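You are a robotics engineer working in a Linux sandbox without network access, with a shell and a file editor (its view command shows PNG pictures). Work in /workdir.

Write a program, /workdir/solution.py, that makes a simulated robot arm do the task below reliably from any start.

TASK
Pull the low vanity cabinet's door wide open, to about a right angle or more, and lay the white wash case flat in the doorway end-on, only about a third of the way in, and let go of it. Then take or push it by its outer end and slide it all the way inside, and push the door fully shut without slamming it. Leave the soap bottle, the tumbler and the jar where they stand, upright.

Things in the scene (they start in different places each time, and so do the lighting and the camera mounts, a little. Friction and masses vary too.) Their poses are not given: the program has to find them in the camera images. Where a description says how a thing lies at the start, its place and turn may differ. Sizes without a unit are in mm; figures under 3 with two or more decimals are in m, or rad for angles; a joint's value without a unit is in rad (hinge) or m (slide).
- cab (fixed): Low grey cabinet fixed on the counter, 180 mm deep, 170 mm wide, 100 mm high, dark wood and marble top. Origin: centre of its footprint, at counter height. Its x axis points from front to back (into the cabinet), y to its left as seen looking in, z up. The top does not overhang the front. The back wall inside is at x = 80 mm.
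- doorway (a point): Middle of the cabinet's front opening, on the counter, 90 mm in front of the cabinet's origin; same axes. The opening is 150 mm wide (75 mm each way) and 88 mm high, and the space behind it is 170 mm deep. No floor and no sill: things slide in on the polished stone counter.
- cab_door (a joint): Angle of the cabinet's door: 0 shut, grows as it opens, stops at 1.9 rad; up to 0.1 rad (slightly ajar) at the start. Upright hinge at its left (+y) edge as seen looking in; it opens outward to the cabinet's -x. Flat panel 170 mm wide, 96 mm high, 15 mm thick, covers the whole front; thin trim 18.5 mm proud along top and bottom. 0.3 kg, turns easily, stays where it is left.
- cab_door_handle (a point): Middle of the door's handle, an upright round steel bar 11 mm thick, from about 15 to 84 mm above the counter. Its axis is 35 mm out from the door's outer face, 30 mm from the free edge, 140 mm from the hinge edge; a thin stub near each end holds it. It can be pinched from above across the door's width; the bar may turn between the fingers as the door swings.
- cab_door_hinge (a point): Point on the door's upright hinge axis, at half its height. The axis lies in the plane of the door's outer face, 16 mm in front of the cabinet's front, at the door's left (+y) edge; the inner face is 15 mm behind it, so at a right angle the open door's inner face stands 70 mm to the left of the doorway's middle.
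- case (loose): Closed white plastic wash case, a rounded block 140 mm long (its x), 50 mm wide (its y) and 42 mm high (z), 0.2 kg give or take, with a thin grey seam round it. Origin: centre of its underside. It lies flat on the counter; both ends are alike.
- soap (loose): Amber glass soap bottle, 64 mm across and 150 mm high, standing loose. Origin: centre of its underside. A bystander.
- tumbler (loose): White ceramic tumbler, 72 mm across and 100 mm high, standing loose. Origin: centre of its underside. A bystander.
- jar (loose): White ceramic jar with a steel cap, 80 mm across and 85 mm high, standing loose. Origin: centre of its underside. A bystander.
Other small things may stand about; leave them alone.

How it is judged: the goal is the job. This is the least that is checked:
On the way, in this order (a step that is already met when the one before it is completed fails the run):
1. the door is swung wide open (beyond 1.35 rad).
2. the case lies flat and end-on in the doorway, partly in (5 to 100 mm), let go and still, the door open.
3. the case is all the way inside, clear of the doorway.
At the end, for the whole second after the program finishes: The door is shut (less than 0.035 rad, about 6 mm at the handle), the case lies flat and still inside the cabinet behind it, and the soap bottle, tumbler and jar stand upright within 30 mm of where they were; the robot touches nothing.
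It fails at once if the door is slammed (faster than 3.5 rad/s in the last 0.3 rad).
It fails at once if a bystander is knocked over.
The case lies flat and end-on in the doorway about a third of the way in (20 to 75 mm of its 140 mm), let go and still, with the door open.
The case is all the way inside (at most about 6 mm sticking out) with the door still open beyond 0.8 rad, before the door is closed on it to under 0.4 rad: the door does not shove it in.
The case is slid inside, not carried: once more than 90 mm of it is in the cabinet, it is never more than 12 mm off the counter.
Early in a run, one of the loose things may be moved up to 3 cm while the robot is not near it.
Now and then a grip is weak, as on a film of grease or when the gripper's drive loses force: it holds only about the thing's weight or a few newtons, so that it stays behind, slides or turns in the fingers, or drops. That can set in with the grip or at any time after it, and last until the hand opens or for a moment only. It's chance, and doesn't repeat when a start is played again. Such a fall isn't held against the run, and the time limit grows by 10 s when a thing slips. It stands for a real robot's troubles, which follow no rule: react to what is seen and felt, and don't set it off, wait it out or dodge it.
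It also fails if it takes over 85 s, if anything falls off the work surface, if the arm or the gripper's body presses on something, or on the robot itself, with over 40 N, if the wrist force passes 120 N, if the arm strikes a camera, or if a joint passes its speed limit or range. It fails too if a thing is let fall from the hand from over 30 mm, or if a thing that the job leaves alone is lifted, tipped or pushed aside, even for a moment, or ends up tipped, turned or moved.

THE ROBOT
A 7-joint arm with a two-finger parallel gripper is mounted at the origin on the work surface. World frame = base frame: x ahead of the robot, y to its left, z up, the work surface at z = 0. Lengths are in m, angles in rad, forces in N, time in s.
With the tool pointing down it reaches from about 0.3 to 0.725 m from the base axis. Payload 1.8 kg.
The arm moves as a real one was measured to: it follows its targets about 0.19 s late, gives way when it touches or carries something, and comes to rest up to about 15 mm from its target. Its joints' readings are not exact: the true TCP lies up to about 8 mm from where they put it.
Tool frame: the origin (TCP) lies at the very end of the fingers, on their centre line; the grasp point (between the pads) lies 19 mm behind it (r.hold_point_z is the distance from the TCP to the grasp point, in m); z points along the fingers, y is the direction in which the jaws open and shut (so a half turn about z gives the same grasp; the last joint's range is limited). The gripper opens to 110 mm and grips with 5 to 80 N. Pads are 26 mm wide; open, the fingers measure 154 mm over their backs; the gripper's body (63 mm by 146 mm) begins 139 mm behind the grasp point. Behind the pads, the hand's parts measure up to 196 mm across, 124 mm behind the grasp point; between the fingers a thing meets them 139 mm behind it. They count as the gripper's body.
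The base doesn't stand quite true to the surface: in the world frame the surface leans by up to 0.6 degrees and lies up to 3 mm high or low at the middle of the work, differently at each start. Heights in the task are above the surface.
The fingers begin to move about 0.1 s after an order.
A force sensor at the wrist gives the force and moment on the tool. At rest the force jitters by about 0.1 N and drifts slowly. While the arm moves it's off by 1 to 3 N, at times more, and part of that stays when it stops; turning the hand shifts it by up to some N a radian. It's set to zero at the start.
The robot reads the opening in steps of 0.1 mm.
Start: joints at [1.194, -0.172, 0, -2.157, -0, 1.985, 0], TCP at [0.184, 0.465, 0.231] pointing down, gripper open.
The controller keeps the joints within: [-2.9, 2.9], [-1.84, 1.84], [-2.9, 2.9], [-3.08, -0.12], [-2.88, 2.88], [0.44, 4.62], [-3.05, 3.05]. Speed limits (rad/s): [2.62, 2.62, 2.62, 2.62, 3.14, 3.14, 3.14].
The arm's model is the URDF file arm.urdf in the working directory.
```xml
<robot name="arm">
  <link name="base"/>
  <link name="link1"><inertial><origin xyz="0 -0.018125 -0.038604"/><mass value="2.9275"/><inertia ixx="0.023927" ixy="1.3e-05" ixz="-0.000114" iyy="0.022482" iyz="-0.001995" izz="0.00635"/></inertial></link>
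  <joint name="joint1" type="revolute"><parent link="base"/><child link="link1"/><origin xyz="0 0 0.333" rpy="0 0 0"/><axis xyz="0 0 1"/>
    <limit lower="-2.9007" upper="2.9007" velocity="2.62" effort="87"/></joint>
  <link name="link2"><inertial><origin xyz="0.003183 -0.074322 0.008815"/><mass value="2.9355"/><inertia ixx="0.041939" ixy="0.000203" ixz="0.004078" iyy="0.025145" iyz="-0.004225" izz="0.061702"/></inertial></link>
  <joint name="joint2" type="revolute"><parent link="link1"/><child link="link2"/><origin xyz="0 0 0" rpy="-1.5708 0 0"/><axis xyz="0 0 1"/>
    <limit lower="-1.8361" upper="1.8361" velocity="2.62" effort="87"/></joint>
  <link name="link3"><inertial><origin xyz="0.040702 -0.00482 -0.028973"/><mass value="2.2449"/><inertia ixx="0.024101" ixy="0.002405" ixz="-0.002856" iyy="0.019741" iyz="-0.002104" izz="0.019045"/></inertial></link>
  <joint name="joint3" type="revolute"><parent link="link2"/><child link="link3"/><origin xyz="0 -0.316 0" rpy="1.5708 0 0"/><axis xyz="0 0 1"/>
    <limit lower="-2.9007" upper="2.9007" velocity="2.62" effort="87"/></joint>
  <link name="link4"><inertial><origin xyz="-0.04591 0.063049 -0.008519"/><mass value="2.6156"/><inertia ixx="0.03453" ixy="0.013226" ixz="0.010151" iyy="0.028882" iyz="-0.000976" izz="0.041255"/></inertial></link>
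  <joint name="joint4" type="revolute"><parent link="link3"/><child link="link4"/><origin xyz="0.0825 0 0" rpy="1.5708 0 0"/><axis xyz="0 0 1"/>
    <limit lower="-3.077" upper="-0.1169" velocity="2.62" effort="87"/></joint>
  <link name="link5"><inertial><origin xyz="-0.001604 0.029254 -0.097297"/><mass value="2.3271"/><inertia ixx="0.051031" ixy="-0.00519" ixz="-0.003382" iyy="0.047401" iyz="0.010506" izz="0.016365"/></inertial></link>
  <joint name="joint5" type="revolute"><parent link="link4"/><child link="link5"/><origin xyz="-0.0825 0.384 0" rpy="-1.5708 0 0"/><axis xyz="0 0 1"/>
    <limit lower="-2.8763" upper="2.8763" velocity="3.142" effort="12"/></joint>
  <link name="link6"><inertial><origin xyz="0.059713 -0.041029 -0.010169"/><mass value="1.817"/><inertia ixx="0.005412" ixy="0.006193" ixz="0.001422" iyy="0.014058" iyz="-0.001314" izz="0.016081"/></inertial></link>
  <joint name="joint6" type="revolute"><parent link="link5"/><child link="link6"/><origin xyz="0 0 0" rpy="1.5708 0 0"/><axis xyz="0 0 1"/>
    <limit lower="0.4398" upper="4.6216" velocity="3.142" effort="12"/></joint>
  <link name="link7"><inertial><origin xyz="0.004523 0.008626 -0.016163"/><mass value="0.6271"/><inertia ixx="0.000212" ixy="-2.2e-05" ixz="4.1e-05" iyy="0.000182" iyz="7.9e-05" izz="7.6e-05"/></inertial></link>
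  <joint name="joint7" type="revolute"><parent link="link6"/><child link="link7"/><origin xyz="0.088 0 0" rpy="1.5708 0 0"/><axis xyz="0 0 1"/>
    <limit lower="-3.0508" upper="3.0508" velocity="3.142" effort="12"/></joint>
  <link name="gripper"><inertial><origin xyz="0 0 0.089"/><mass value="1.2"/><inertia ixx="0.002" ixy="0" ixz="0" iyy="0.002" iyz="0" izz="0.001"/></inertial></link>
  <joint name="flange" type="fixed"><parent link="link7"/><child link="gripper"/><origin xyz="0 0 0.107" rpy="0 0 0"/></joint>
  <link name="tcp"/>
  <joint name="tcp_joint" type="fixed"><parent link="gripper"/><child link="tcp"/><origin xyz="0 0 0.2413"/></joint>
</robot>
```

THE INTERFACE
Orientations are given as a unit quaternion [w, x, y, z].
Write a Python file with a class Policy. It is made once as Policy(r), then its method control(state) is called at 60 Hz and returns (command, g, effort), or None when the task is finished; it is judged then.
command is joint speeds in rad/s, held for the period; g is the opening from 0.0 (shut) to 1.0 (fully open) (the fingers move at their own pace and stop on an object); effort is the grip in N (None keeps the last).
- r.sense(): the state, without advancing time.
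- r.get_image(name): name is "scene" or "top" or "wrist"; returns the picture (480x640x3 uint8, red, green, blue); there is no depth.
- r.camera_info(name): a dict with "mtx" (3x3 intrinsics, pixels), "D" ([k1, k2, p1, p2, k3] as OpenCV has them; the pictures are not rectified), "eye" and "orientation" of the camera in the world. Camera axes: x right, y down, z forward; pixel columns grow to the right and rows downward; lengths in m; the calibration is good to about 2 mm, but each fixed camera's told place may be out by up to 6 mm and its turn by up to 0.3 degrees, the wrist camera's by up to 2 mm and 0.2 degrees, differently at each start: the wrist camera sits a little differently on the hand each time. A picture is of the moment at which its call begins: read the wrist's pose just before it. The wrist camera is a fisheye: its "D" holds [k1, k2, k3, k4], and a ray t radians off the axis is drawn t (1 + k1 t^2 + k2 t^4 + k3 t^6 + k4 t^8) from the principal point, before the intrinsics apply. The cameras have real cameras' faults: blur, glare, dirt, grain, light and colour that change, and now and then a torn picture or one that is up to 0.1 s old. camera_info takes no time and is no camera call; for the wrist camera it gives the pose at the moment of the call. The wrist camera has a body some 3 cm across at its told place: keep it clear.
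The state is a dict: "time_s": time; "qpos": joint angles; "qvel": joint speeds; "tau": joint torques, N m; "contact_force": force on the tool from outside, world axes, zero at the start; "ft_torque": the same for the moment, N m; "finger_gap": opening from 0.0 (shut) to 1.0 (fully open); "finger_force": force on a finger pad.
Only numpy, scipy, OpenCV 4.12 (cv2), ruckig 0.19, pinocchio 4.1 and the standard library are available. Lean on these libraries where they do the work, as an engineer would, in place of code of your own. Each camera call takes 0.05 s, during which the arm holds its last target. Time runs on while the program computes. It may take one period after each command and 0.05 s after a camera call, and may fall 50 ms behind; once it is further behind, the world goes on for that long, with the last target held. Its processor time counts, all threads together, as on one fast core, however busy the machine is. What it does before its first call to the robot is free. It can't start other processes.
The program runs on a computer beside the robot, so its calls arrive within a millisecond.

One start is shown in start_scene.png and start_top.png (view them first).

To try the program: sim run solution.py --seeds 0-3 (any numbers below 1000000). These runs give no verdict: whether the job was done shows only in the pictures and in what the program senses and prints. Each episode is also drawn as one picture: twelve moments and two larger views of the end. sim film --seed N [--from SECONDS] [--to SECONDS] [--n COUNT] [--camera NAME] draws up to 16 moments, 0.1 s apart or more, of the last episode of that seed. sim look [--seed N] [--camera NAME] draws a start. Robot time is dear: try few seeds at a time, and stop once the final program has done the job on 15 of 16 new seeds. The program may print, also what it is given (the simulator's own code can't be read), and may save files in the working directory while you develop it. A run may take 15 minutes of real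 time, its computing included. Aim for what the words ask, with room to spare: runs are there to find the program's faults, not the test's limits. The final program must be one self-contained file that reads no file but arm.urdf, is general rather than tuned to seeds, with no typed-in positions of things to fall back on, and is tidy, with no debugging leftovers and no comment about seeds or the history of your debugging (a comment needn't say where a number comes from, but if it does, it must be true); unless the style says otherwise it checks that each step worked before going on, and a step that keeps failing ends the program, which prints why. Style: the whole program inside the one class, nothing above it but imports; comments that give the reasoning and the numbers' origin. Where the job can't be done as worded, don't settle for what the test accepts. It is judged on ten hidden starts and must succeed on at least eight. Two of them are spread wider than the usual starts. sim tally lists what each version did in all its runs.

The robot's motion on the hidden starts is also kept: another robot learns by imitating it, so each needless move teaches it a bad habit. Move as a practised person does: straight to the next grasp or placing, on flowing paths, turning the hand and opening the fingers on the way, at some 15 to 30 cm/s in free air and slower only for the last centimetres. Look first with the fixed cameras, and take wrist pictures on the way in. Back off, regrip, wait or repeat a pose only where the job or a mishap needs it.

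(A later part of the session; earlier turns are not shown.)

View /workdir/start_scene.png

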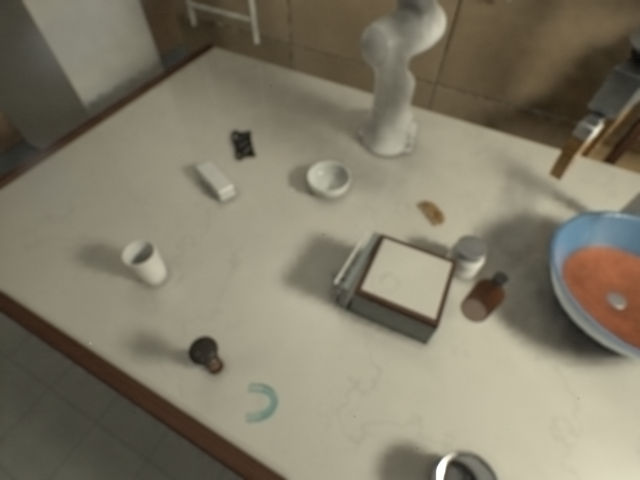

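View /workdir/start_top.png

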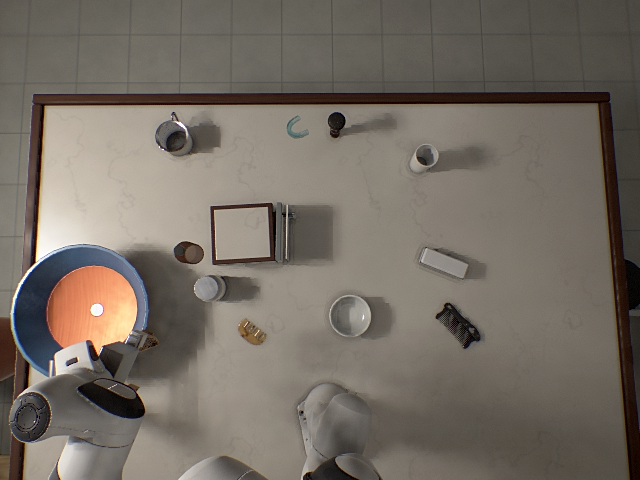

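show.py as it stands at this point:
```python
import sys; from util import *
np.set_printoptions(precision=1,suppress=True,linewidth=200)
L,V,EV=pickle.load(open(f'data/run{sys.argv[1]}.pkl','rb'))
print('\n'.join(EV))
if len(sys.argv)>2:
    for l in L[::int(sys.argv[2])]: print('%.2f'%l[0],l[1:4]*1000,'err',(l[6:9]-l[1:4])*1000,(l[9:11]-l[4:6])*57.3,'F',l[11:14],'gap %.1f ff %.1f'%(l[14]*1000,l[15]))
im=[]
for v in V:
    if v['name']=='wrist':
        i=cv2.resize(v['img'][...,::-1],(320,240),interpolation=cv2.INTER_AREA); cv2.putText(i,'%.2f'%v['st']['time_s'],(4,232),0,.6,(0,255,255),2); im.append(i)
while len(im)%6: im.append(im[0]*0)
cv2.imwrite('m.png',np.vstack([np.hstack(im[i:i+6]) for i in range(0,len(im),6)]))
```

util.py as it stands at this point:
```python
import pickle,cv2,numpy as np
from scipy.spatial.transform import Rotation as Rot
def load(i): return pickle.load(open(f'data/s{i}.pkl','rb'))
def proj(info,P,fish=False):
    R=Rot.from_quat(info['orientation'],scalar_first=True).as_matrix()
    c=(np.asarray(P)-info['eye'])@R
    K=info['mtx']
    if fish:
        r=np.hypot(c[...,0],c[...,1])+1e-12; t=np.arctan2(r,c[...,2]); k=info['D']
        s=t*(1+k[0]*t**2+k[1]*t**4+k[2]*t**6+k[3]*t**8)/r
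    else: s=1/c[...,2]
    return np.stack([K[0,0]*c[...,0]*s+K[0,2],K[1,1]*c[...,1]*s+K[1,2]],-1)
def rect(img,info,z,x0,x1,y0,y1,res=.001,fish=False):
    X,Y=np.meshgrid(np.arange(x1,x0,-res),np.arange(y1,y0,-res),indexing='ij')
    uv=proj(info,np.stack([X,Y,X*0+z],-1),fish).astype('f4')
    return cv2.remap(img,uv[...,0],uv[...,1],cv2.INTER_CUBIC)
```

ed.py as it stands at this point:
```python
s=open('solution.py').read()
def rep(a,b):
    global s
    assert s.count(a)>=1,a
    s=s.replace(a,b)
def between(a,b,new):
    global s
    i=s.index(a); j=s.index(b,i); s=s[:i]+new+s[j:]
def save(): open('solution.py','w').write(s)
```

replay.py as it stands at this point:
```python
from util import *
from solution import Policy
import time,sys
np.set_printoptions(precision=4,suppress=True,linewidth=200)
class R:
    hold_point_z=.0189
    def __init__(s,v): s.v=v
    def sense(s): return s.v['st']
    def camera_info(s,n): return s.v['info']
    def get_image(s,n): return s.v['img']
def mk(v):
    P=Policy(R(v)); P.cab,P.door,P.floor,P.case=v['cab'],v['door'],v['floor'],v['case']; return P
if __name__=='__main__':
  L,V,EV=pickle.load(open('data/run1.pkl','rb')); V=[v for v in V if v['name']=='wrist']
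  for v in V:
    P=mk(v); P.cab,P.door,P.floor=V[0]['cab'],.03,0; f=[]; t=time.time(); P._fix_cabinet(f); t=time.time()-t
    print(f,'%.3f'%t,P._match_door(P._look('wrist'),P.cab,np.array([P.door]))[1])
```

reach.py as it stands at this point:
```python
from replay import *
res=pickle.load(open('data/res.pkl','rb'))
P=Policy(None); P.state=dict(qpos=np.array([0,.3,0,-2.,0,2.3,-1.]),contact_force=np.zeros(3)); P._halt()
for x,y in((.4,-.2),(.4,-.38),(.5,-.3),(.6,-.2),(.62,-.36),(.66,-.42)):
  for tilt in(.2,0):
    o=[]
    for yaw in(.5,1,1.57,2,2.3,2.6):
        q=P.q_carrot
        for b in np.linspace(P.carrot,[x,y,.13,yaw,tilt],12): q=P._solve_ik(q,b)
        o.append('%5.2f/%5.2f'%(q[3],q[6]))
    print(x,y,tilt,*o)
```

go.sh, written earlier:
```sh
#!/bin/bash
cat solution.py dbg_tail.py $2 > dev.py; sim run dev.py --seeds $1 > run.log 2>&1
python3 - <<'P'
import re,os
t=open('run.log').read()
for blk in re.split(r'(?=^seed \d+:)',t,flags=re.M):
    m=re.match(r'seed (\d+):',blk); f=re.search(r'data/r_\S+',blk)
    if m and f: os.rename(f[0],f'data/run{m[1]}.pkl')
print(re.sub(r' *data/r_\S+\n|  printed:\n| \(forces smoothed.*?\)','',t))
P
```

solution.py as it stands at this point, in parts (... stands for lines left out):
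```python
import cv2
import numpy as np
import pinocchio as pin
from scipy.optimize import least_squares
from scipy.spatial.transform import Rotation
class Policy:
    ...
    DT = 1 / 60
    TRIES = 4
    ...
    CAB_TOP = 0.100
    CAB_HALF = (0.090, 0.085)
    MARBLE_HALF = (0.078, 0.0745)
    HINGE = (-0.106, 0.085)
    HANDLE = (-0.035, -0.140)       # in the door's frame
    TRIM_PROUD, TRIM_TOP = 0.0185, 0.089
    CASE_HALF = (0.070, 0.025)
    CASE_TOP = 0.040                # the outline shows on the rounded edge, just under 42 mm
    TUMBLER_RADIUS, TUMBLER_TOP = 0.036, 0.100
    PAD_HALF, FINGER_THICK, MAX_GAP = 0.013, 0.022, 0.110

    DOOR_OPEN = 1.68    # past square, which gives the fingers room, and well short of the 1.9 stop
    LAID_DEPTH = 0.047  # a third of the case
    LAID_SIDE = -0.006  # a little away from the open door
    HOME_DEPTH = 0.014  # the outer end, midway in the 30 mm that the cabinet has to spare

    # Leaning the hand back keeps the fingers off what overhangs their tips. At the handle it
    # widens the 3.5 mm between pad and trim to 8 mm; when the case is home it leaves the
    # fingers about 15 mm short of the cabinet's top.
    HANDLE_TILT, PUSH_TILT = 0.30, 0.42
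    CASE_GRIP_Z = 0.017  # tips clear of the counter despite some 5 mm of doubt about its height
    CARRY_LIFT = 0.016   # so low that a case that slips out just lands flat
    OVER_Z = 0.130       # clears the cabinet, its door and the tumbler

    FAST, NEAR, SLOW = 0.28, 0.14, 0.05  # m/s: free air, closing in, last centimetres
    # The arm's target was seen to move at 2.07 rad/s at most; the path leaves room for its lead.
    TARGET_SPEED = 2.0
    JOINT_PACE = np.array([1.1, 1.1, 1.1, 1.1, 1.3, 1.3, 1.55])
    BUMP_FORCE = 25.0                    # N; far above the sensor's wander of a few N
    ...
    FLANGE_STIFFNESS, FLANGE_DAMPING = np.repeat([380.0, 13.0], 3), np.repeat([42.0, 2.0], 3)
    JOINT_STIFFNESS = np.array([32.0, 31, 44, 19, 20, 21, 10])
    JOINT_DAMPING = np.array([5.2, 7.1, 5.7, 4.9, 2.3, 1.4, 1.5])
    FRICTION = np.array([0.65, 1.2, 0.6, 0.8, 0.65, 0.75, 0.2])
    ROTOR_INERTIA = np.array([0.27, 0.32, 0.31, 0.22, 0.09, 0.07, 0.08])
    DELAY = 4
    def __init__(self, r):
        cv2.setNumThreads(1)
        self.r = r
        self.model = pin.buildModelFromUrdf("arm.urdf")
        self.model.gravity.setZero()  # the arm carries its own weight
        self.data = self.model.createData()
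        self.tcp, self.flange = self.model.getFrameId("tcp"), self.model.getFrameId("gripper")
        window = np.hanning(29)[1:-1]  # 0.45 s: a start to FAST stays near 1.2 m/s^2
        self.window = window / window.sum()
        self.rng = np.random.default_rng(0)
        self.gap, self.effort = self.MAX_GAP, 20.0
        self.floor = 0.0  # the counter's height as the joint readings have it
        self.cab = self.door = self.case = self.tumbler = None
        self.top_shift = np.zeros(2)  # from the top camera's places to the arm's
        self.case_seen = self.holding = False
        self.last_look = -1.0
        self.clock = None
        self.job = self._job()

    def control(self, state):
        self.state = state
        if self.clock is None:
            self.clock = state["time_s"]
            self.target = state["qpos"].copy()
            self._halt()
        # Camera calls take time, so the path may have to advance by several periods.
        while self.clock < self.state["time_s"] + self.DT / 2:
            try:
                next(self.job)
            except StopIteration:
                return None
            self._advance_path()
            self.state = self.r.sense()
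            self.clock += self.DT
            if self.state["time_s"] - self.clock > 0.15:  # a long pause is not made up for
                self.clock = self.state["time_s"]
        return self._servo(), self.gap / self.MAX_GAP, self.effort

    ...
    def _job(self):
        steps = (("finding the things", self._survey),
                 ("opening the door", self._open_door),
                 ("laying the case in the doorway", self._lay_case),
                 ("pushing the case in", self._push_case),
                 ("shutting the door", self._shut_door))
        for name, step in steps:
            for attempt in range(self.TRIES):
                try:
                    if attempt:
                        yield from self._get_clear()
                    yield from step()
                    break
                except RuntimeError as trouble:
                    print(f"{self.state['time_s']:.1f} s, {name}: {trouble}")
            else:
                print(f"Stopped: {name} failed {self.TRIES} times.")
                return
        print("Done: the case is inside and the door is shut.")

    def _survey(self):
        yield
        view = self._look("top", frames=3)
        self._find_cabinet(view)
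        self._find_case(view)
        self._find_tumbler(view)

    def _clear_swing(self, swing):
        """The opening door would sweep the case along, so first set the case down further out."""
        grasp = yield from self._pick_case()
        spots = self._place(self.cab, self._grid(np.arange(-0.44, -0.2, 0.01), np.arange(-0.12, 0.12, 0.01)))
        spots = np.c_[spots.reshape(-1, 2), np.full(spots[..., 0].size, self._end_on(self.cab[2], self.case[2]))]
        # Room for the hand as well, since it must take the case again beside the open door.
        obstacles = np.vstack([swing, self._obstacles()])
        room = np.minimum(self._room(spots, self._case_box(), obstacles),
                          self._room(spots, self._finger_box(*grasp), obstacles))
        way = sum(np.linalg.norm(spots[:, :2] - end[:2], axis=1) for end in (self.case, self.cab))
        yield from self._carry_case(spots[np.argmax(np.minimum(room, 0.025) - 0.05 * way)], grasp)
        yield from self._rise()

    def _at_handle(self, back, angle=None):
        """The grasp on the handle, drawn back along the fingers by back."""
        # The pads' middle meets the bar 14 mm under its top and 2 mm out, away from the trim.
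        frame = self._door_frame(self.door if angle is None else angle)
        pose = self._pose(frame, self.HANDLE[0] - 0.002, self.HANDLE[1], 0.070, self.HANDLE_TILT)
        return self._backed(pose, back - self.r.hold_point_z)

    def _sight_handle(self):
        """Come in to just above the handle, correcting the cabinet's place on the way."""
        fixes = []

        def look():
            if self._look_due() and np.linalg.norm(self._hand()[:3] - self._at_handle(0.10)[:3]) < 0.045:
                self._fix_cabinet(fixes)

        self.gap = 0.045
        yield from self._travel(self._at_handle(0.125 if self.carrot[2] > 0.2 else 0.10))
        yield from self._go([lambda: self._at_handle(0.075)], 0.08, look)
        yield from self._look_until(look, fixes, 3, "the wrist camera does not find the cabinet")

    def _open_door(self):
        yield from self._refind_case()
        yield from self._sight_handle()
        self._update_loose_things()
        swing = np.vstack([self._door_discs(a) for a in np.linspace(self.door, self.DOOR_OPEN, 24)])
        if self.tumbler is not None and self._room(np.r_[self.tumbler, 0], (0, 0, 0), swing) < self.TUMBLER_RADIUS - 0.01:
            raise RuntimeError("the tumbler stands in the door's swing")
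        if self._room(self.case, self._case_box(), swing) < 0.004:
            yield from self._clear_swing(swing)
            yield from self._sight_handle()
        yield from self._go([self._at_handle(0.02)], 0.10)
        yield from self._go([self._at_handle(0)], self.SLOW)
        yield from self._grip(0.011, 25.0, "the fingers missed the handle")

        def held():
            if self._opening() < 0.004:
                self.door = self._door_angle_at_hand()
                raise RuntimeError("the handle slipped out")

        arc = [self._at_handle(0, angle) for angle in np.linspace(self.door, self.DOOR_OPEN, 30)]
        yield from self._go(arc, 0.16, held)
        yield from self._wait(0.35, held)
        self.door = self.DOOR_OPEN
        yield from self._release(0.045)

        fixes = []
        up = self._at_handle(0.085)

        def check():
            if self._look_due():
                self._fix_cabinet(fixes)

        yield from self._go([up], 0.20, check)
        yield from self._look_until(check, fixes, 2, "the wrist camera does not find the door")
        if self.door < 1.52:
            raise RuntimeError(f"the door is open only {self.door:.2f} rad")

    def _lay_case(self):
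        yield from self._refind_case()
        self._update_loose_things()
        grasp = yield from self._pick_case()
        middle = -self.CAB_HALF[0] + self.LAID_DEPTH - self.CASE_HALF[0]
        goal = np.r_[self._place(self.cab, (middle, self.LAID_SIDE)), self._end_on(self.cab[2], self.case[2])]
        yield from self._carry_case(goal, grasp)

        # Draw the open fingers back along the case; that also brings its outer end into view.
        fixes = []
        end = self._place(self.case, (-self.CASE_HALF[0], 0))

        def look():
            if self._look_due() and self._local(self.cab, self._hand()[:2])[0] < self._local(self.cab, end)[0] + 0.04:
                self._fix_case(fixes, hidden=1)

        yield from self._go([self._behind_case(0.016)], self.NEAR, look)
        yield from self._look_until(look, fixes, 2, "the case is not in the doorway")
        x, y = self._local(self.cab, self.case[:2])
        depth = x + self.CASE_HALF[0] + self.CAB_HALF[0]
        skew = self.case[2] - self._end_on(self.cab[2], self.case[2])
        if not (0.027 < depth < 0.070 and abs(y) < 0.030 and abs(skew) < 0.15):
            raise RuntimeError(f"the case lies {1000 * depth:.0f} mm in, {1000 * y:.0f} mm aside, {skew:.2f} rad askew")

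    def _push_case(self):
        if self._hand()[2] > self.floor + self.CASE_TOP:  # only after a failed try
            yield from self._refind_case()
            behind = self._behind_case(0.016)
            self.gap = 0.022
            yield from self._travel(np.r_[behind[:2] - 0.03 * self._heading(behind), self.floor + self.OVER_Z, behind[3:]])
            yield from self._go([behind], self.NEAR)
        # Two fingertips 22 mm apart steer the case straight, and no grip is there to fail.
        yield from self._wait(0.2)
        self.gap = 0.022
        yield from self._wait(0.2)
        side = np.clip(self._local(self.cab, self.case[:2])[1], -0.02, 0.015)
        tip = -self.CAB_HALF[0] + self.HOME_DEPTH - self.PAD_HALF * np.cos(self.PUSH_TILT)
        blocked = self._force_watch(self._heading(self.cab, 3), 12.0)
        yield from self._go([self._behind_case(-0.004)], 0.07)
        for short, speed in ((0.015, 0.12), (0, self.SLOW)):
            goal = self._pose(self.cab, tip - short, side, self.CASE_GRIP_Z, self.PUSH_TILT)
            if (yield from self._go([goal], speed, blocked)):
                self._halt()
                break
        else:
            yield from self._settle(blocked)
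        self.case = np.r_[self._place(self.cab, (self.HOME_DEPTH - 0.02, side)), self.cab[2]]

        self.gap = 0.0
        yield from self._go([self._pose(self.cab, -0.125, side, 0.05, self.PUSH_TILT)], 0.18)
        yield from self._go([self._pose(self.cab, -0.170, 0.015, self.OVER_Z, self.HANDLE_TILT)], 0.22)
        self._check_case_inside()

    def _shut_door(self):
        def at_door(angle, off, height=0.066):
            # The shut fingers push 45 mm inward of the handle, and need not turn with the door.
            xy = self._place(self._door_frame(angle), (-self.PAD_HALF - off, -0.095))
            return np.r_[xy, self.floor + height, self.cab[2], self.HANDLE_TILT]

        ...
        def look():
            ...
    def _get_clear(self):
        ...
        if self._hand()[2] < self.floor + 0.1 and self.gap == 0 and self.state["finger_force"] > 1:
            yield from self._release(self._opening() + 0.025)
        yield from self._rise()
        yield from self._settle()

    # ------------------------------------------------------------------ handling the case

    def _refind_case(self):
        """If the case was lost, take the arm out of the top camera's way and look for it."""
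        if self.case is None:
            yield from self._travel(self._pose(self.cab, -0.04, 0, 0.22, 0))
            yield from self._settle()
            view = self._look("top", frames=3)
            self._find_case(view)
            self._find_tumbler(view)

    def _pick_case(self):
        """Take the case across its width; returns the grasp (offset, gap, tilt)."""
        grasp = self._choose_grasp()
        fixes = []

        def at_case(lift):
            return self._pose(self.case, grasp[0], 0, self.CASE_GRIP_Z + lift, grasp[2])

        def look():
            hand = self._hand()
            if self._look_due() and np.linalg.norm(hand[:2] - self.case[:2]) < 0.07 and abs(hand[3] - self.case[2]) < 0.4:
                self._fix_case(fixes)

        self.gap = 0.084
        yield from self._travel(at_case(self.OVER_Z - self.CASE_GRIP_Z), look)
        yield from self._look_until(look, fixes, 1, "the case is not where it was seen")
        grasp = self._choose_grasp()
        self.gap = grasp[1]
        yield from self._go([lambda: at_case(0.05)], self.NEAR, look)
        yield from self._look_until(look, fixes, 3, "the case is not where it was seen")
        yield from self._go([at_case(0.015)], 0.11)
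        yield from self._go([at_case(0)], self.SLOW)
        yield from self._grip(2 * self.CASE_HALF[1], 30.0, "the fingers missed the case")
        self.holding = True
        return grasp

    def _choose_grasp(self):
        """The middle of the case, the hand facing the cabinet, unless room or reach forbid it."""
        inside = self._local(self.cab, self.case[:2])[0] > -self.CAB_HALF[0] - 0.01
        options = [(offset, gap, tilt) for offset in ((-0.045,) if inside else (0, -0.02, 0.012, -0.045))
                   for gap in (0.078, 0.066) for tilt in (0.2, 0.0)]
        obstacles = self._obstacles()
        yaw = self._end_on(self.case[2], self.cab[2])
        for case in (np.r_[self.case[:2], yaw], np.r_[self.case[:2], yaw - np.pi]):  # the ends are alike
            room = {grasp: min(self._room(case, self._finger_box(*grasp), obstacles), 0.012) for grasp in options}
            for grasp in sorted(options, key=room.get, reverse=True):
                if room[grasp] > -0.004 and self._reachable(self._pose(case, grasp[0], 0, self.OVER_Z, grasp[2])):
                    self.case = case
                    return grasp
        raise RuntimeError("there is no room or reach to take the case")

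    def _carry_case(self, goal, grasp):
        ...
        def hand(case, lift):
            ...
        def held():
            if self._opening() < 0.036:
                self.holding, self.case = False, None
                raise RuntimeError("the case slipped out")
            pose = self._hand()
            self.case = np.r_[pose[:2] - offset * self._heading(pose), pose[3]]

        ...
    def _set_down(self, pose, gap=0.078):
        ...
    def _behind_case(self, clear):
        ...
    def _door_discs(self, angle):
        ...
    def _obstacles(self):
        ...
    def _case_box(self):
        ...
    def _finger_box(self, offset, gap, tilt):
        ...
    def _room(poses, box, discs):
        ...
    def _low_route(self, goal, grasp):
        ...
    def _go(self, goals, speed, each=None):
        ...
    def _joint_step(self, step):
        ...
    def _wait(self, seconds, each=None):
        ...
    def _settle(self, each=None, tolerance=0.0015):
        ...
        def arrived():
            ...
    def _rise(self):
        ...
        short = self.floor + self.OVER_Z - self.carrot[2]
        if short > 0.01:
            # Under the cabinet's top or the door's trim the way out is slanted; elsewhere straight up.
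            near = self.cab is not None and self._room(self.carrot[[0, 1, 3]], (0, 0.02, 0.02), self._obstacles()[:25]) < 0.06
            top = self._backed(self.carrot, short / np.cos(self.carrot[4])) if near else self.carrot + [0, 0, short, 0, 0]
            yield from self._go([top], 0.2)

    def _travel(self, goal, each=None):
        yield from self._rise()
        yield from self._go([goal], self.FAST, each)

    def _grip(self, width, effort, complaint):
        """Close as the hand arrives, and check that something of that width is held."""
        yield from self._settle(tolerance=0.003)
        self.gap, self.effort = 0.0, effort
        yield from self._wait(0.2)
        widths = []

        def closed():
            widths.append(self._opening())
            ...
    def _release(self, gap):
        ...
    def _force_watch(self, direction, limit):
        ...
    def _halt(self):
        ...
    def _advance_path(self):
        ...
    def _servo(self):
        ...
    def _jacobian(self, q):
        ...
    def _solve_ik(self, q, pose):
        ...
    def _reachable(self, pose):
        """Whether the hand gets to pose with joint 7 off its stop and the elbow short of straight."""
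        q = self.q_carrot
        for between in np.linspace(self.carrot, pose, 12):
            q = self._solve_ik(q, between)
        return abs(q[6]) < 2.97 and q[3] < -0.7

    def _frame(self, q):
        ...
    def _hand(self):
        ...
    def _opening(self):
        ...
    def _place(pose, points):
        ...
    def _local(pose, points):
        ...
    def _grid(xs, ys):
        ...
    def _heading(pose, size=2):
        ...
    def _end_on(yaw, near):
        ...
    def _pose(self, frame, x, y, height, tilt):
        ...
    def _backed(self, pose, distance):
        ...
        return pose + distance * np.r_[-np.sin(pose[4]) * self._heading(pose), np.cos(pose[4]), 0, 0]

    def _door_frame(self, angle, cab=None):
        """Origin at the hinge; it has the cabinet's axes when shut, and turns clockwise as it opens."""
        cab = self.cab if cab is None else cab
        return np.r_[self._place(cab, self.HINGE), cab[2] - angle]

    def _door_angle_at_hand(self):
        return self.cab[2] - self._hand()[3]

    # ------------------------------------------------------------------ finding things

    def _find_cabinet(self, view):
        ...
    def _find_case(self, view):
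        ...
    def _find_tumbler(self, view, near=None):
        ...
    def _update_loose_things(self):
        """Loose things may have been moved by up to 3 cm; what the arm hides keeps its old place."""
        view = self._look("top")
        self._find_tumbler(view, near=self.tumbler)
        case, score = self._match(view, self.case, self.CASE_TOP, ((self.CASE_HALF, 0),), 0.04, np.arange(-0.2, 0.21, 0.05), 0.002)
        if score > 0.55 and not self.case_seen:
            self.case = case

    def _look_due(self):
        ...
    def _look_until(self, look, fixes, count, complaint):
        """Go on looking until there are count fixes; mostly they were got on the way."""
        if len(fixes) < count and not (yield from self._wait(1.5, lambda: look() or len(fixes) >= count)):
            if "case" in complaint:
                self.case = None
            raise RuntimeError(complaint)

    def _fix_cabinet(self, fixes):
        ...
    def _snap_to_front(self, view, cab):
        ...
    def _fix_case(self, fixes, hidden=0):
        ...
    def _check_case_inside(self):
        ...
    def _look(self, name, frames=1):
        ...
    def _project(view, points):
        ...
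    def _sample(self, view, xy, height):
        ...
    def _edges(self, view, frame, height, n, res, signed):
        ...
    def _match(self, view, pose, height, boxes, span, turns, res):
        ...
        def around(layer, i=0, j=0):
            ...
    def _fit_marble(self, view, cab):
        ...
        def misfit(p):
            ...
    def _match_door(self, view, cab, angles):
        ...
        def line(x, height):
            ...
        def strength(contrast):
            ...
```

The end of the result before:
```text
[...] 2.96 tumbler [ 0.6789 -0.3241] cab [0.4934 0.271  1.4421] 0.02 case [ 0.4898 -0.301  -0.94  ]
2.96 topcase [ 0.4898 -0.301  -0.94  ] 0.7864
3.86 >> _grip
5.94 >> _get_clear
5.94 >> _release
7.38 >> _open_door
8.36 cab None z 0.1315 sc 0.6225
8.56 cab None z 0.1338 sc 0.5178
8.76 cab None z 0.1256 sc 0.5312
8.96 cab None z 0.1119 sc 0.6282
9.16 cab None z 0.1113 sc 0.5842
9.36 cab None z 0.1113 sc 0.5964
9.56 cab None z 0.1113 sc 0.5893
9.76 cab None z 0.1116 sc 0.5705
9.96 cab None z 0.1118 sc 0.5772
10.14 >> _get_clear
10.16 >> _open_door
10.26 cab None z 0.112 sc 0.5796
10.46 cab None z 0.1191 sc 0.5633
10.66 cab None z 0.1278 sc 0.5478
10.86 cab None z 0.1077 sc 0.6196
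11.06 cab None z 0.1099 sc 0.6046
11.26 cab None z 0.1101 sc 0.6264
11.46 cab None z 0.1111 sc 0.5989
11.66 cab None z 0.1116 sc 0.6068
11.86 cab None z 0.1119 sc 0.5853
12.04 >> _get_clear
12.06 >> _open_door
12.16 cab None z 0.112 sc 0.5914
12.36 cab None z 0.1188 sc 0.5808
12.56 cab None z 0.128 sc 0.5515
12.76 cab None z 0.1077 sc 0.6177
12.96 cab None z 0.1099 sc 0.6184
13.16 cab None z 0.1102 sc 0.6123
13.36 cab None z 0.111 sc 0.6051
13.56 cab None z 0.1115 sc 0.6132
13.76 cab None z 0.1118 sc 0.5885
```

```bash
cd /workdir; python3 show.py 11 4 | awk '$1>4.2 && $1<6.6 && /err/'; python3 - <<'E'
from util import *
np.set_printoptions(precision=2,suppress=True,linewidth=200)
L,V,EV=pickle.load(open('data/run11.pkl','rb'))
for l in L[(L[:,0]>4.3)&(L[:,0]<6.1)][::6]: print('%.2f'%l[0],l[6:11],l[16:23],l[23:30])
E
sim film --seed 11 --from 4.8 --to 6.6 --n 8
```

View /workdir/pics/film_31_11.png

```text
4.24 [529.5 124.9  40.1] err [-0.2  0.2  0.1] [0. 0.] F [ 0.1 -0.5 -1. ] gap 43.4 ff 0.0
4.31 [529.7 124.8  40.1] err [-0.5  0.3  0.1] [0. 0.] F [ 0.4 -0.9 -0.1] gap 25.2 ff 0.0
4.38 [528.7 125.3  39.9] err [ 0.6 -0.3  0.3] [-0.  0.] F [ 0.7 -2.1  3.8] gap 8.5 ff 25.0
4.44 [529.  125.5  40.1] err [ 0.3 -0.5  0.1] [-0.  0.] F [-0.5 -0.1 -2.7] gap 8.5 ff 25.0
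4.51 [528.9 125.6  40. ] err [ 0.2 -0.8  0.1] [-0.1  0. ] F [-0.9 -0.5 -0.6] gap 8.5 ff 25.0
4.58 [528.9 125.5  40. ] err [-0.3 -2.1  0.1] [-0.7  0. ] F [-0.3  0.3 -0.8] gap 8.5 ff 25.0
4.64 [528.6 124.6  40.1] err [-1.6 -4.6  0.1] [-2.  0.] F [-0.   1.3 -0.7] gap 8.5 ff 25.0
4.71 [527.2 121.4  40.1] err [-3.3 -7.4  0.1] [-3.3 -0. ] F [ 0.4  1.3 -0.6] gap 8.5 ff 25.0
4.78 [523.8 114.7  40.1] err [-4.4 -8.8  0.1] [-4.1  0. ] F [ 0.2  2.2 -0.6] gap 8.5 ff 25.0
4.84 [518.6 105.6  40.1] err [-4.6 -8.5  0. ] [-4.5  0. ] F [ 0.2  0.3 -0.8] gap 8.5 ff 25.0
4.91 [512.2  96.2  40.2] err [-4.5 -7.7  0. ] [-4.4  0. ] F [-1.1  0.2 -1.3] gap 8.5 ff 25.0
4.97 [505.5  87.9  40.2] err [-4.7 -7.5 -0. ] [-4.3  0. ] F [-1.2 -1.6 -0.2] gap 8.5 ff 25.0
5.04 [498.9  80.7  40.2] err [-5.6 -7.9 -0.1] [-4.4  0. ] F [-2.  -0.1  0.2] gap 8.6 ff 25.0
5.11 [491.9  74.1  40.3] err [-6.6 -8.2 -0.1] [-4.4 -0. ] F [-2.8  1.8  1.3] gap 8.6 ff 25.0
5.17 [484.1  67.6  40.3] err [-7.2 -8.2 -0.1] [-4.4 -0. ] F [-2.3  2.5  1.1] gap 8.6 ff 25.0
5.24 [475.6  61.7  40.4] err [-7.7 -7.9 -0.2] [-4.4  0. ] F [-2.2  1.8  1.1] gap 8.6 ff 25.0
5.31 [466.8  56.4  40.4] err [-8.2 -7.7 -0.2] [-4.4 -0. ] F [-2.8  2.3  0.7] gap 8.6 ff 25.0
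5.38 [457.6  51.7  40.4] err [-8.5 -7.3 -0.3] [-4.5  0. ] F [-3.5  3.6  0.7] gap 8.6 ff 25.0
5.44 [448.1  47.8  40.5] err [-8.6 -6.9 -0.3] [-4.3  0.1] F [-2.9  4.8  1.1] gap 8.5 ff 25.0
5.51 [438.7  44.7  40.5] err [-8.4 -6.6 -0.3] [-4.  0.] F [-2.4  5.3  0.8] gap 8.5 ff 25.0
5.58 [429.6  42.4  40.5] err [-7.9 -6.2 -0.4] [-3.8  0. ] F [-3.   5.3  1.1] gap 8.5 ff 25.0
5.64 [421.2  40.9  40.6] err [-7.5 -6.  -0.4] [-3.4  0.1] F [-3.3  7.5 -0.3] gap 8.5 ff 25.0
5.71 [413.6  40.   40.6] err [-7.3 -5.9 -0.4] [-3.2  0. ] F [-3.6  6.9 -0.5] gap 8.5 ff 25.0
5.78 [407.2  39.5  40.9] err [-7.9 -5.8 -0.7] [-3.1 -0. ] F [-3.3  7.8 -6.2] gap 8.5 ff 24.9
5.84 [402.3  39.4  41.3] err [-9.6 -5.7 -1.1] [-3. -0.] F [ -2.8   8.8 -12.6] gap 8.5 ff 24.9
5.91 [399.   39.5  41.8] err [-12.8  -5.5  -1.6] [-2.9 -0.1] F [ -1.8   9.6 -20.7] gap 8.5 ff 24.9
5.97 [396.9  39.6  42.4] err [ 1.  -0.1 -0.3] [ 1.3 -0. ] F [ -2.1   8.2 -28.1] gap 8.5 ff 24.9
6.04 [394.7  39.8  42.7] err [ 3.1 -0.3 -0.6] [3.9 0. ] F [ -2.1   4.1 -26.9] gap 8.5 ff 24.9
6.11 [397.7  39.7  46.1] err [ 0.1 -0.1 -4. ] [ 5.6 -0.7] F [-2.6  2.3  0.4] gap 22.1 ff 0.0
6.17 [402.1  39.   49.7] err [-4.3  0.5 -7.3] [ 5.8 -1.1] F [-0.6  0.1  1.9] gap 30.7 ff 0.0
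6.24 [400.3  38.5  47. ] err [-2.4  1.  -2.9] [ 1.9 -0.6] F [-0.5 -0.  -0.5] gap 32.8 ff 0.0
6.31 [396.9  38.3  44.4] err [0.9 1.3 4.6] [ 1.3 -0. ] F [-2.5  0.6 -2.6] gap 33.3 ff 0.0
6.38 [397.8  38.6  47.5] err [ 0.   0.9 10. ] [ 1.5 -0. ] F [-3.  -0.4 -2.6] gap 33.4 ff 0.0
6.44 [399.   39.9  55.6] err [-1.2 -0.3 13.5] [0.4 0.1] F [-1.8  0.2 -2.6] gap 33.4 ff 0.0
6.51 [399.6  40.5  67.7] err [-1.8 -1.  14.4] [0.2 0.3] F [-2.   1.1 -2.4] gap 33.4 ff 0.0
6.58 [401.9  40.5  82.7] err [-4.  -0.9 12.1] [ 0.1 -0.1] F [-1.   0.3 -0.1] gap 33.4 ff 0.0
4.31 [0.53 0.13 0.04 1.42 0.3 ] [ 0.12  0.17 -0.01 -2.32  0.5   2.51 -1.72] [ 0.12  0.16 -0.01 -2.32  0.5   2.5  -1.72]
4.41 [0.53 0.13 0.04 1.42 0.3 ] [ 0.12  0.17 -0.01 -2.32  0.5   2.5  -1.72] [ 0.12  0.16 -0.01 -2.32  0.5   2.5  -1.72]
4.51 [0.53 0.12 0.04 1.42 0.3 ] [ 0.12  0.17 -0.01 -2.32  0.5   2.5  -1.72] [ 0.12  0.16 -0.01 -2.32  0.5   2.51 -1.72]
4.61 [0.53 0.12 0.04 1.4  0.3 ] [ 0.12  0.16 -0.01 -2.32  0.5   2.51 -1.72] [ 0.12  0.16 -0.01 -2.34  0.51  2.51 -1.7 ]
4.71 [0.52 0.11 0.04 1.34 0.3 ] [ 0.12  0.15 -0.01 -2.34  0.51  2.52 -1.7 ] [ 0.11  0.13 -0.01 -2.37  0.52  2.54 -1.66]
4.81 [0.52 0.1  0.04 1.24 0.3 ] [ 0.11  0.12 -0.01 -2.39  0.53  2.56 -1.65] [ 0.1   0.1  -0.01 -2.43  0.54  2.59 -1.6 ]
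4.91 [0.51 0.09 0.04 1.12 0.3 ] [ 0.09  0.08 -0.01 -2.45  0.55  2.6  -1.58] [ 0.09  0.06 -0.01 -2.49  0.56  2.64 -1.52]
5.01 [0.5  0.08 0.04 1.01 0.3 ] [ 0.08  0.04 -0.01 -2.52  0.56  2.65 -1.5 ] [ 0.08  0.01 -0.01 -2.56  0.57  2.68 -1.44]
5.11 [0.49 0.07 0.04 0.9  0.3 ] [ 0.08 -0.   -0.01 -2.58  0.58  2.7  -1.42] [ 0.08 -0.03 -0.01 -2.62  0.58  2.73 -1.35]
5.21 [0.47 0.06 0.04 0.79 0.3 ] [ 0.08 -0.05 -0.01 -2.65  0.59  2.75 -1.32] [ 0.08 -0.08 -0.01 -2.69  0.59  2.78 -1.25]
5.31 [0.46 0.05 0.04 0.68 0.3 ] [ 0.08 -0.1  -0.   -2.71  0.59  2.8  -1.22] [ 0.09 -0.13 -0.01 -2.76  0.58  2.83 -1.14]
5.41 [0.44 0.04 0.04 0.57 0.3 ] [ 0.09 -0.14 -0.   -2.78  0.57  2.85 -1.09] [ 0.09 -0.17 -0.   -2.82  0.55  2.88 -1.  ]
5.51 [0.43 0.04 0.04 0.47 0.3 ] [ 0.1  -0.19  0.   -2.85  0.54  2.89 -0.95] [ 0.1  -0.22  0.   -2.89  0.51  2.92 -0.85]
5.61 [0.42 0.04 0.04 0.38 0.3 ] [ 0.1  -0.24  0.01 -2.91  0.48  2.93 -0.79] [ 0.1  -0.26  0.01 -2.94  0.44  2.95 -0.69]
5.71 [0.41 0.03 0.04 0.3  0.3 ] [ 0.11 -0.28  0.02 -2.96  0.41  2.96 -0.63] [ 0.09 -0.3   0.02 -2.99  0.36  2.97 -0.53]
5.81 [0.4  0.03 0.04 0.22 0.3 ] [ 0.1  -0.31  0.03 -3.    0.33  2.97 -0.47] [ 0.09 -0.34  0.03 -3.03  0.27  2.98 -0.37]
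5.91 [0.39 0.03 0.04 0.16 0.3 ] [ 0.09 -0.34  0.04 -3.02  0.24  2.98 -0.31] [ 0.08 -0.38  0.04 -3.07  0.17  2.99 -0.21]
6.01 [0.4  0.04 0.04 0.18 0.3 ] [ 0.08 -0.35  0.05 -3.04  0.14  2.99 -0.15] [ 0.09 -0.34  0.04 -3.03  0.2   2.99 -0.25]
picture: /workdir/pics/part_2_11.png
```

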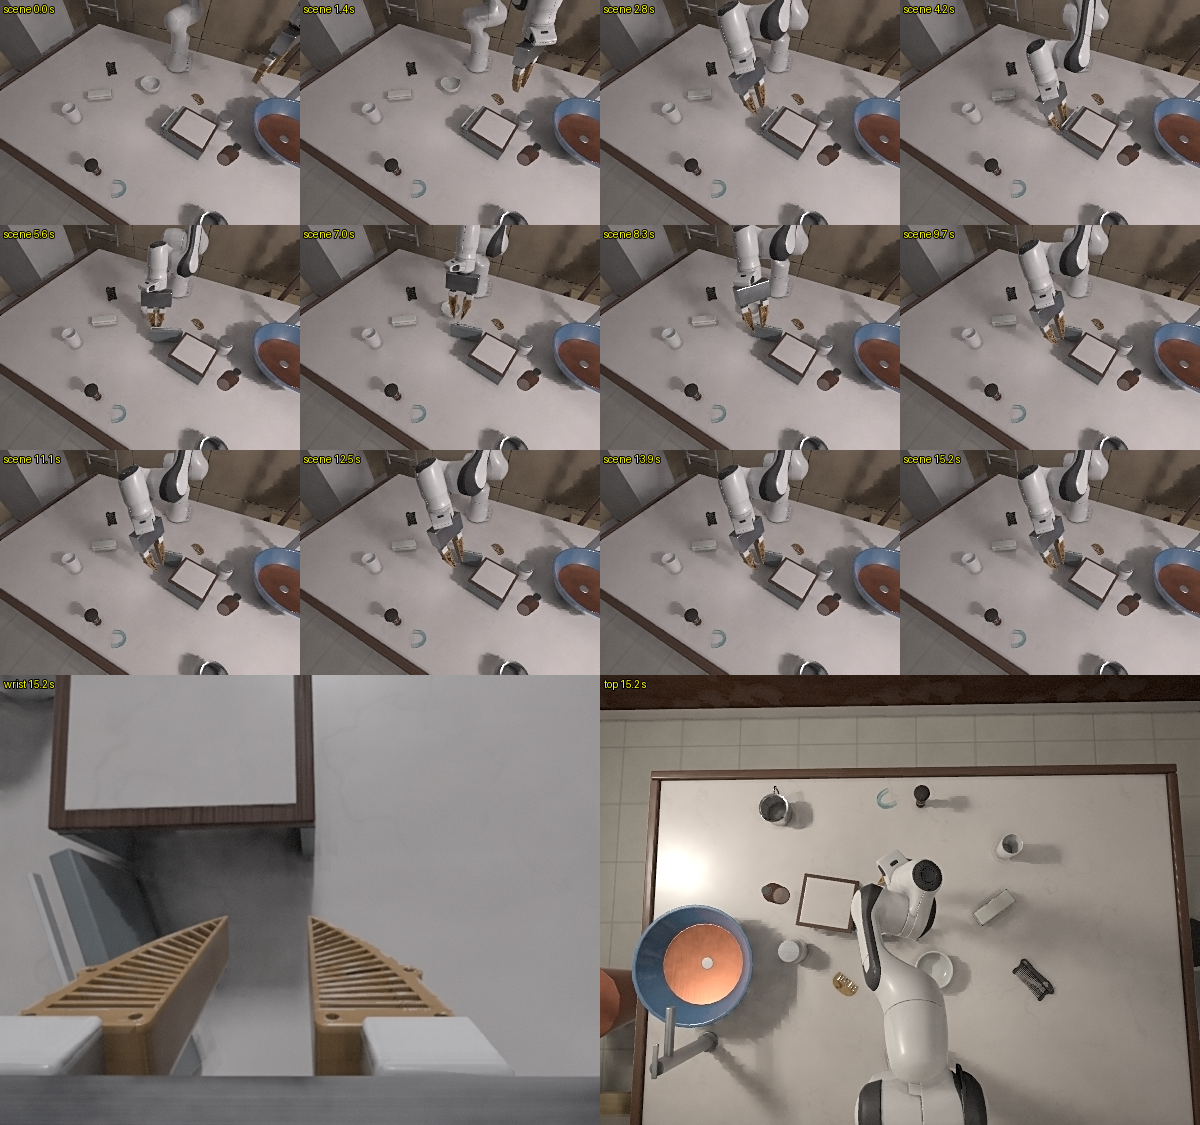

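```bash
cd /workdir; python3 - <<'E'
from ed import *
between("    # Leaning the hand back","    CASE_GRIP_Z",'''    # Leaning back leaves the fingers about 15 mm short of the cabinet's top when the case is home.
    PUSH_TILT = 0.42
''')
between("    def _at_handle","    def _sight_handle",'''    def _at_handle(self, lift, angle=None):
        """The grasp on the handle, raised by lift."""
        # The pads' middle meets the bar 14 mm under its top. Holding 3.5 mm out doubles the
        # room between pad and trim.
        frame = self._door_frame(self.door if angle is None else angle)
        pose = self._pose(frame, self.HANDLE[0] - 0.0035, self.HANDLE[1], 0.070, 0)
        # Near the base the elbow would fold to its stop, unless the hand leans outward.
        pose[4] = -np.clip(3 * (0.345 - np.hypot(*pose[:2])), 0, 0.2)
        return self._backed(pose, lift - self.r.hold_point_z)

''')
rep('''            if self._opening() < 0.004:
                self.door = self._door_angle_at_hand()
                raise RuntimeError("the handle slipped out")
''','''            if self._opening() < 0.004:
                raise RuntimeError("the handle slipped out")
            self.door = self.cab[2] - self._hand()[3]
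''')
between("    def _door_angle_at_hand","    # -------","")
rep("        self.door = self.DOOR_OPEN\n","")
rep("0.015, self.OVER_Z, self.HANDLE_TILT)","0.015, self.OVER_Z, 0.2)")
rep("self.cab[2], self.HANDLE_TILT]","self.cab[2], 0.1]")
rep("return abs(q[6]) < 2.97 and q[3] < -0.7","return abs(q[6]) < 2.97 and -3.0 < q[3] < -0.7")
# losing and refinding
between("    def _refind_case","    def _pick_case","")
rep("self._refind_case()","self._refind()")
rep('''        self._find_tumbler(view)

    def _clear_swing''','''        self._find_tumbler(view)

    def _refind(self):
        """If track of something was lost, go back out of the top camera's way and look afresh."""
        if self.lost:
            yield from self._travel(np.r_[self.carrot[:2], self.start[2] - 0.03, self.carrot[3:]])
            yield from self._go([self.start], self.FAST)
            yield from self._settle()
            view = self._look("top", frames=3)
            self.door, _ = self._match_door(view, self.cab, np.arange(0, 1.92, 0.005))
            self._find_tumbler(view)
            if not self.case_in:
                self._find_case(view)
            self.lost = False

    def _clear_swing''')
rep('''                    if attempt:
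                        yield from self._get_clear()
''','''                    if attempt:
                        yield from self._get_clear()
                        yield from self._refind()
''')
rep("        yield from self._refind()\n        yield from self._sight_handle()","        yield from self._sight_handle()")
rep("        yield from self._refind()\n        self._update_loose_things()","        self._update_loose_things()")
rep("            yield from self._refind()\n            behind","            behind")
rep("        self._check_case_inside()\n","        self._check_case_inside()\n        self.case_in = True\n")
rep("self.case_seen = self.holding = False","self.case_seen = self.case_in = self.holding = self.lost = False")
rep("            self._halt()\n        # Camera","            self._halt()\n            self.start = self.carrot\n        # Camera")
rep("self.holding, self.case = False, None","self.holding, self.lost = False, True")
rep('''            if "case" in complaint:
                self.case = None
''','''            self.lost = True
''')
rep('''        self._update_loose_things()
        swing''','''        # If the arm hides the case, allow for its having been moved.
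        margin = 0.004 if self._update_loose_things() or self.case_seen else 0.02
        swing''')
rep("swing) < 0.004:","swing) < margin:")
rep('''what the arm hides keeps its old place."""''','''what the arm hides keeps its old place.

        Returns whether the case was seen.
        """''')
rep("            self.case = case\n\n    def _look_due","            self.case = case\n        return score > 0.55\n\n    def _look_due")
rep('''    def _travel(self, goal, each=None):
        yield from self._rise()
''','''    def _travel(self, goal, each=None):
        yield from self._rise()
        if self.carrot[2] > 0.2 and np.linalg.norm(goal[:2] - self.carrot[:2]) > 0.3:
            # From the start, stay above the soap bottle for most of the way.
            via = self.carrot + 0.75 * (goal - self.carrot)
            via[2] = max(via[2], 0.185)
            yield from self._go([via], self.FAST, each)
''')
rep("self._at_handle(0.125 if self.carrot[2] > 0.2 else 0.10)","self._at_handle(0.12 if self.carrot[2] > 0.18 else 0.09)")
rep("lambda: self._at_handle(0.075)","lambda: self._at_handle(0.07)")
save()
E
sed -i 's/    _P._update_loose_things(s); s.ev(.topcase.,s.case,s.msc)/    o=_P._update_loose_things(s); s.ev("topcase",s.case,s.msc); return o/' dbg_tail.py
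cat > reach.py <<'E'
from replay import *
P=Policy(R(None))
for cab in ([.485,.274,1.41],[.46,.15,1.3],[.45,.2,1.2],[.72,.05,1.85],[.72,.3,1.3],[.7,.0,1.57]):
    P.state=dict(qpos=np.array([0,.3,0,-2.,0,2.3,-1.]),contact_force=np.zeros(3)); P._halt(); P.cab=np.array(cab); P.door=0
    o=[]
    for pose in (P._at_handle(.12),P._at_handle(0),P._at_handle(0,.8),P._at_handle(0,1.68),P._at_handle(.085,1.68),np.r_[P._place(P._door_frame(1.68),(-.046,-.095)),.066,cab[2],.1],P._pose(P.cab,-.21,0,.017,.42),P._pose(P.cab,-.17,0,.13,.2)):
        q=P.q_carrot
        for b in np.linspace(P.carrot,pose,30): q=P._solve_ik(q,b)
        P.carrot,P.q_carrot=pose,q
        o.append('r%.2f %5.2f/%5.2f|'%(np.hypot(*pose[:2]),q[3],q[6]))
    print(*o)
E
python3 reach.py; ./go.sh 11-11; python3 show.py 11
```

View /workdir/m.png

```text
r0.53 -2.16/-1.18| r0.53 -2.28/-1.18| r0.44 -2.60/-0.50| r0.31 -2.88/ 0.38| r0.32 -2.75/ 0.39| r0.33 -2.95/-1.25| r0.46 -2.57/-2.12| r0.47 -2.49/-1.46|
r0.47 -2.34/-1.31| r0.47 -2.47/-1.31| r0.39 -2.74/-0.68| r0.26 -2.90/ 0.14| r0.28 -2.75/ 0.14| r0.27 -3.10/-1.47| r0.41 -2.65/-2.25| r0.41 -2.62/-1.63|
r0.45 -2.41/-1.10| r0.45 -2.54/-1.10| r0.35 -2.85/-0.44| r0.23 -3.02/ 0.40| r0.25 -2.85/ 0.40| r0.26 -3.17/-1.07| r0.37 -2.84/-2.14| r0.39 -2.74/-1.38|
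r0.82 -0.24/-1.94| r0.82 -0.35/-1.94| r0.79 -0.86/-1.28| r0.69 -1.62/-0.50| r0.69 -1.54/-0.50| r0.66 -1.64/-2.20| r0.79 -0.18/-2.17| r0.78 -0.37/-2.04|
r0.75 -1.08/-1.10| r0.75 -1.26/-1.10| r0.65 -1.81/-0.38| r0.53 -2.27/ 0.58| r0.53 -2.20/ 0.58| r0.55 -2.25/-1.17| r0.67 -1.89/-1.77| r0.69 -1.70/-1.30|
r0.77 -0.86/-1.76| r0.77 -1.10/-1.76| r0.72 -1.43/-1.10| r0.61 -1.97/-0.30| r0.61 -1.90/-0.30| r0.59 -1.99/-2.03| r0.73 -0.96/-2.14| r0.72 -1.23/-1.95|
seed 11: ran (22.48 s, 0.23 s of it while the program computed)
  peaks: {'wrist_N': 15.89, 'joint_speed': 0.51}
    Done: the case is inside and the door is shut.
seed 11 drawn, picture: /workdir/pics/film_32_11.png
1 run

0.02 tumbler [ 0.6705 -0.3215] cab [0.485  0.2736 1.4108] 0. case [ 0.4814 -0.2984 -0.94  ]
0.02 >> _open_door
2.23 cab [ 0.4967  0.2694  1.4363 -0.0056  0.015 ] z 0.1761 sc 1.6206
2.43 cab [ 0.4939  0.2695  1.4411 -0.0086  0.02  ] z 0.1651 sc 2.3206
2.63 cab [ 0.4937  0.2695  1.4412 -0.0087  0.015 ] z 0.1493 sc 2.3836
2.83 cab [ 0.493   0.2697  1.4418 -0.0087  0.015 ] z 0.1341 sc 2.2693
2.88 tumbler [ 0.6792 -0.3256] cab [0.4937 0.2695 1.4412] 0.015 case [ 0.4901 -0.3025 -0.94  ]
2.88 topcase [ 0.4866 -0.2976 -0.94  ] 0.766
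3.73 >> _grip
6.13 >> _release
6.35 cab [ 0.4937  0.2695  1.4412 -0.0087  1.607 ] z 0.0416 sc 1.1223
6.55 cab [ 0.4937  0.2695  1.4412 -0.0087  1.602 ] z 0.0433 sc 1.0401
6.75 cab [ 0.4937  0.2695  1.4412 -0.0087  1.6045] z 0.0707 sc 1.0527
6.80 tumbler [ 0.6792 -0.3256] cab [0.4937 0.2695 1.4412] 1.6045 case [ 0.4866 -0.2976 -0.94  ]
6.80 topcase [ 0.4812 -0.2768 -0.94  ] 0.8429
6.80 >> _pick_case
8.78 case [ 0.4824 -0.2784  2.1816] [-0.5448 -0.0596] z 0.123 sc 0.7082
8.98 case [ 0.4835 -0.2801  2.2016] [-0.5455 -0.0603] z 0.1207 sc 0.975
9.18 case [ 0.4835 -0.28    2.2116] [-0.5463 -0.061 ] z 0.1049 sc 0.9785
9.85 >> _grip
10.37 >> _carry_case
10.37 route [0.    0.078 0.2  ] 0.0415
12.90 >> _set_down
13.45 >> _release
14.12 case [0.4859 0.1556 1.4612] [-0.114 -0.007] z 0.0063 sc 0.4811
14.32 case [0.4848 0.1547 1.4612] [-0.1145 -0.0065] z 0.0076 sc 0.4932
14.37 >> _push_case
17.03 inside 0.4135 [-0.081  0.007]
17.03 >> _shut_door
20.87 cab [ 0.4928  0.2721  1.4467 -0.0055  0.01  ] z 0.0865 sc 2.4137
21.07 cab [ 0.4929  0.2717  1.4461 -0.0066  0.01  ] z 0.1132 sc 2.3498
```

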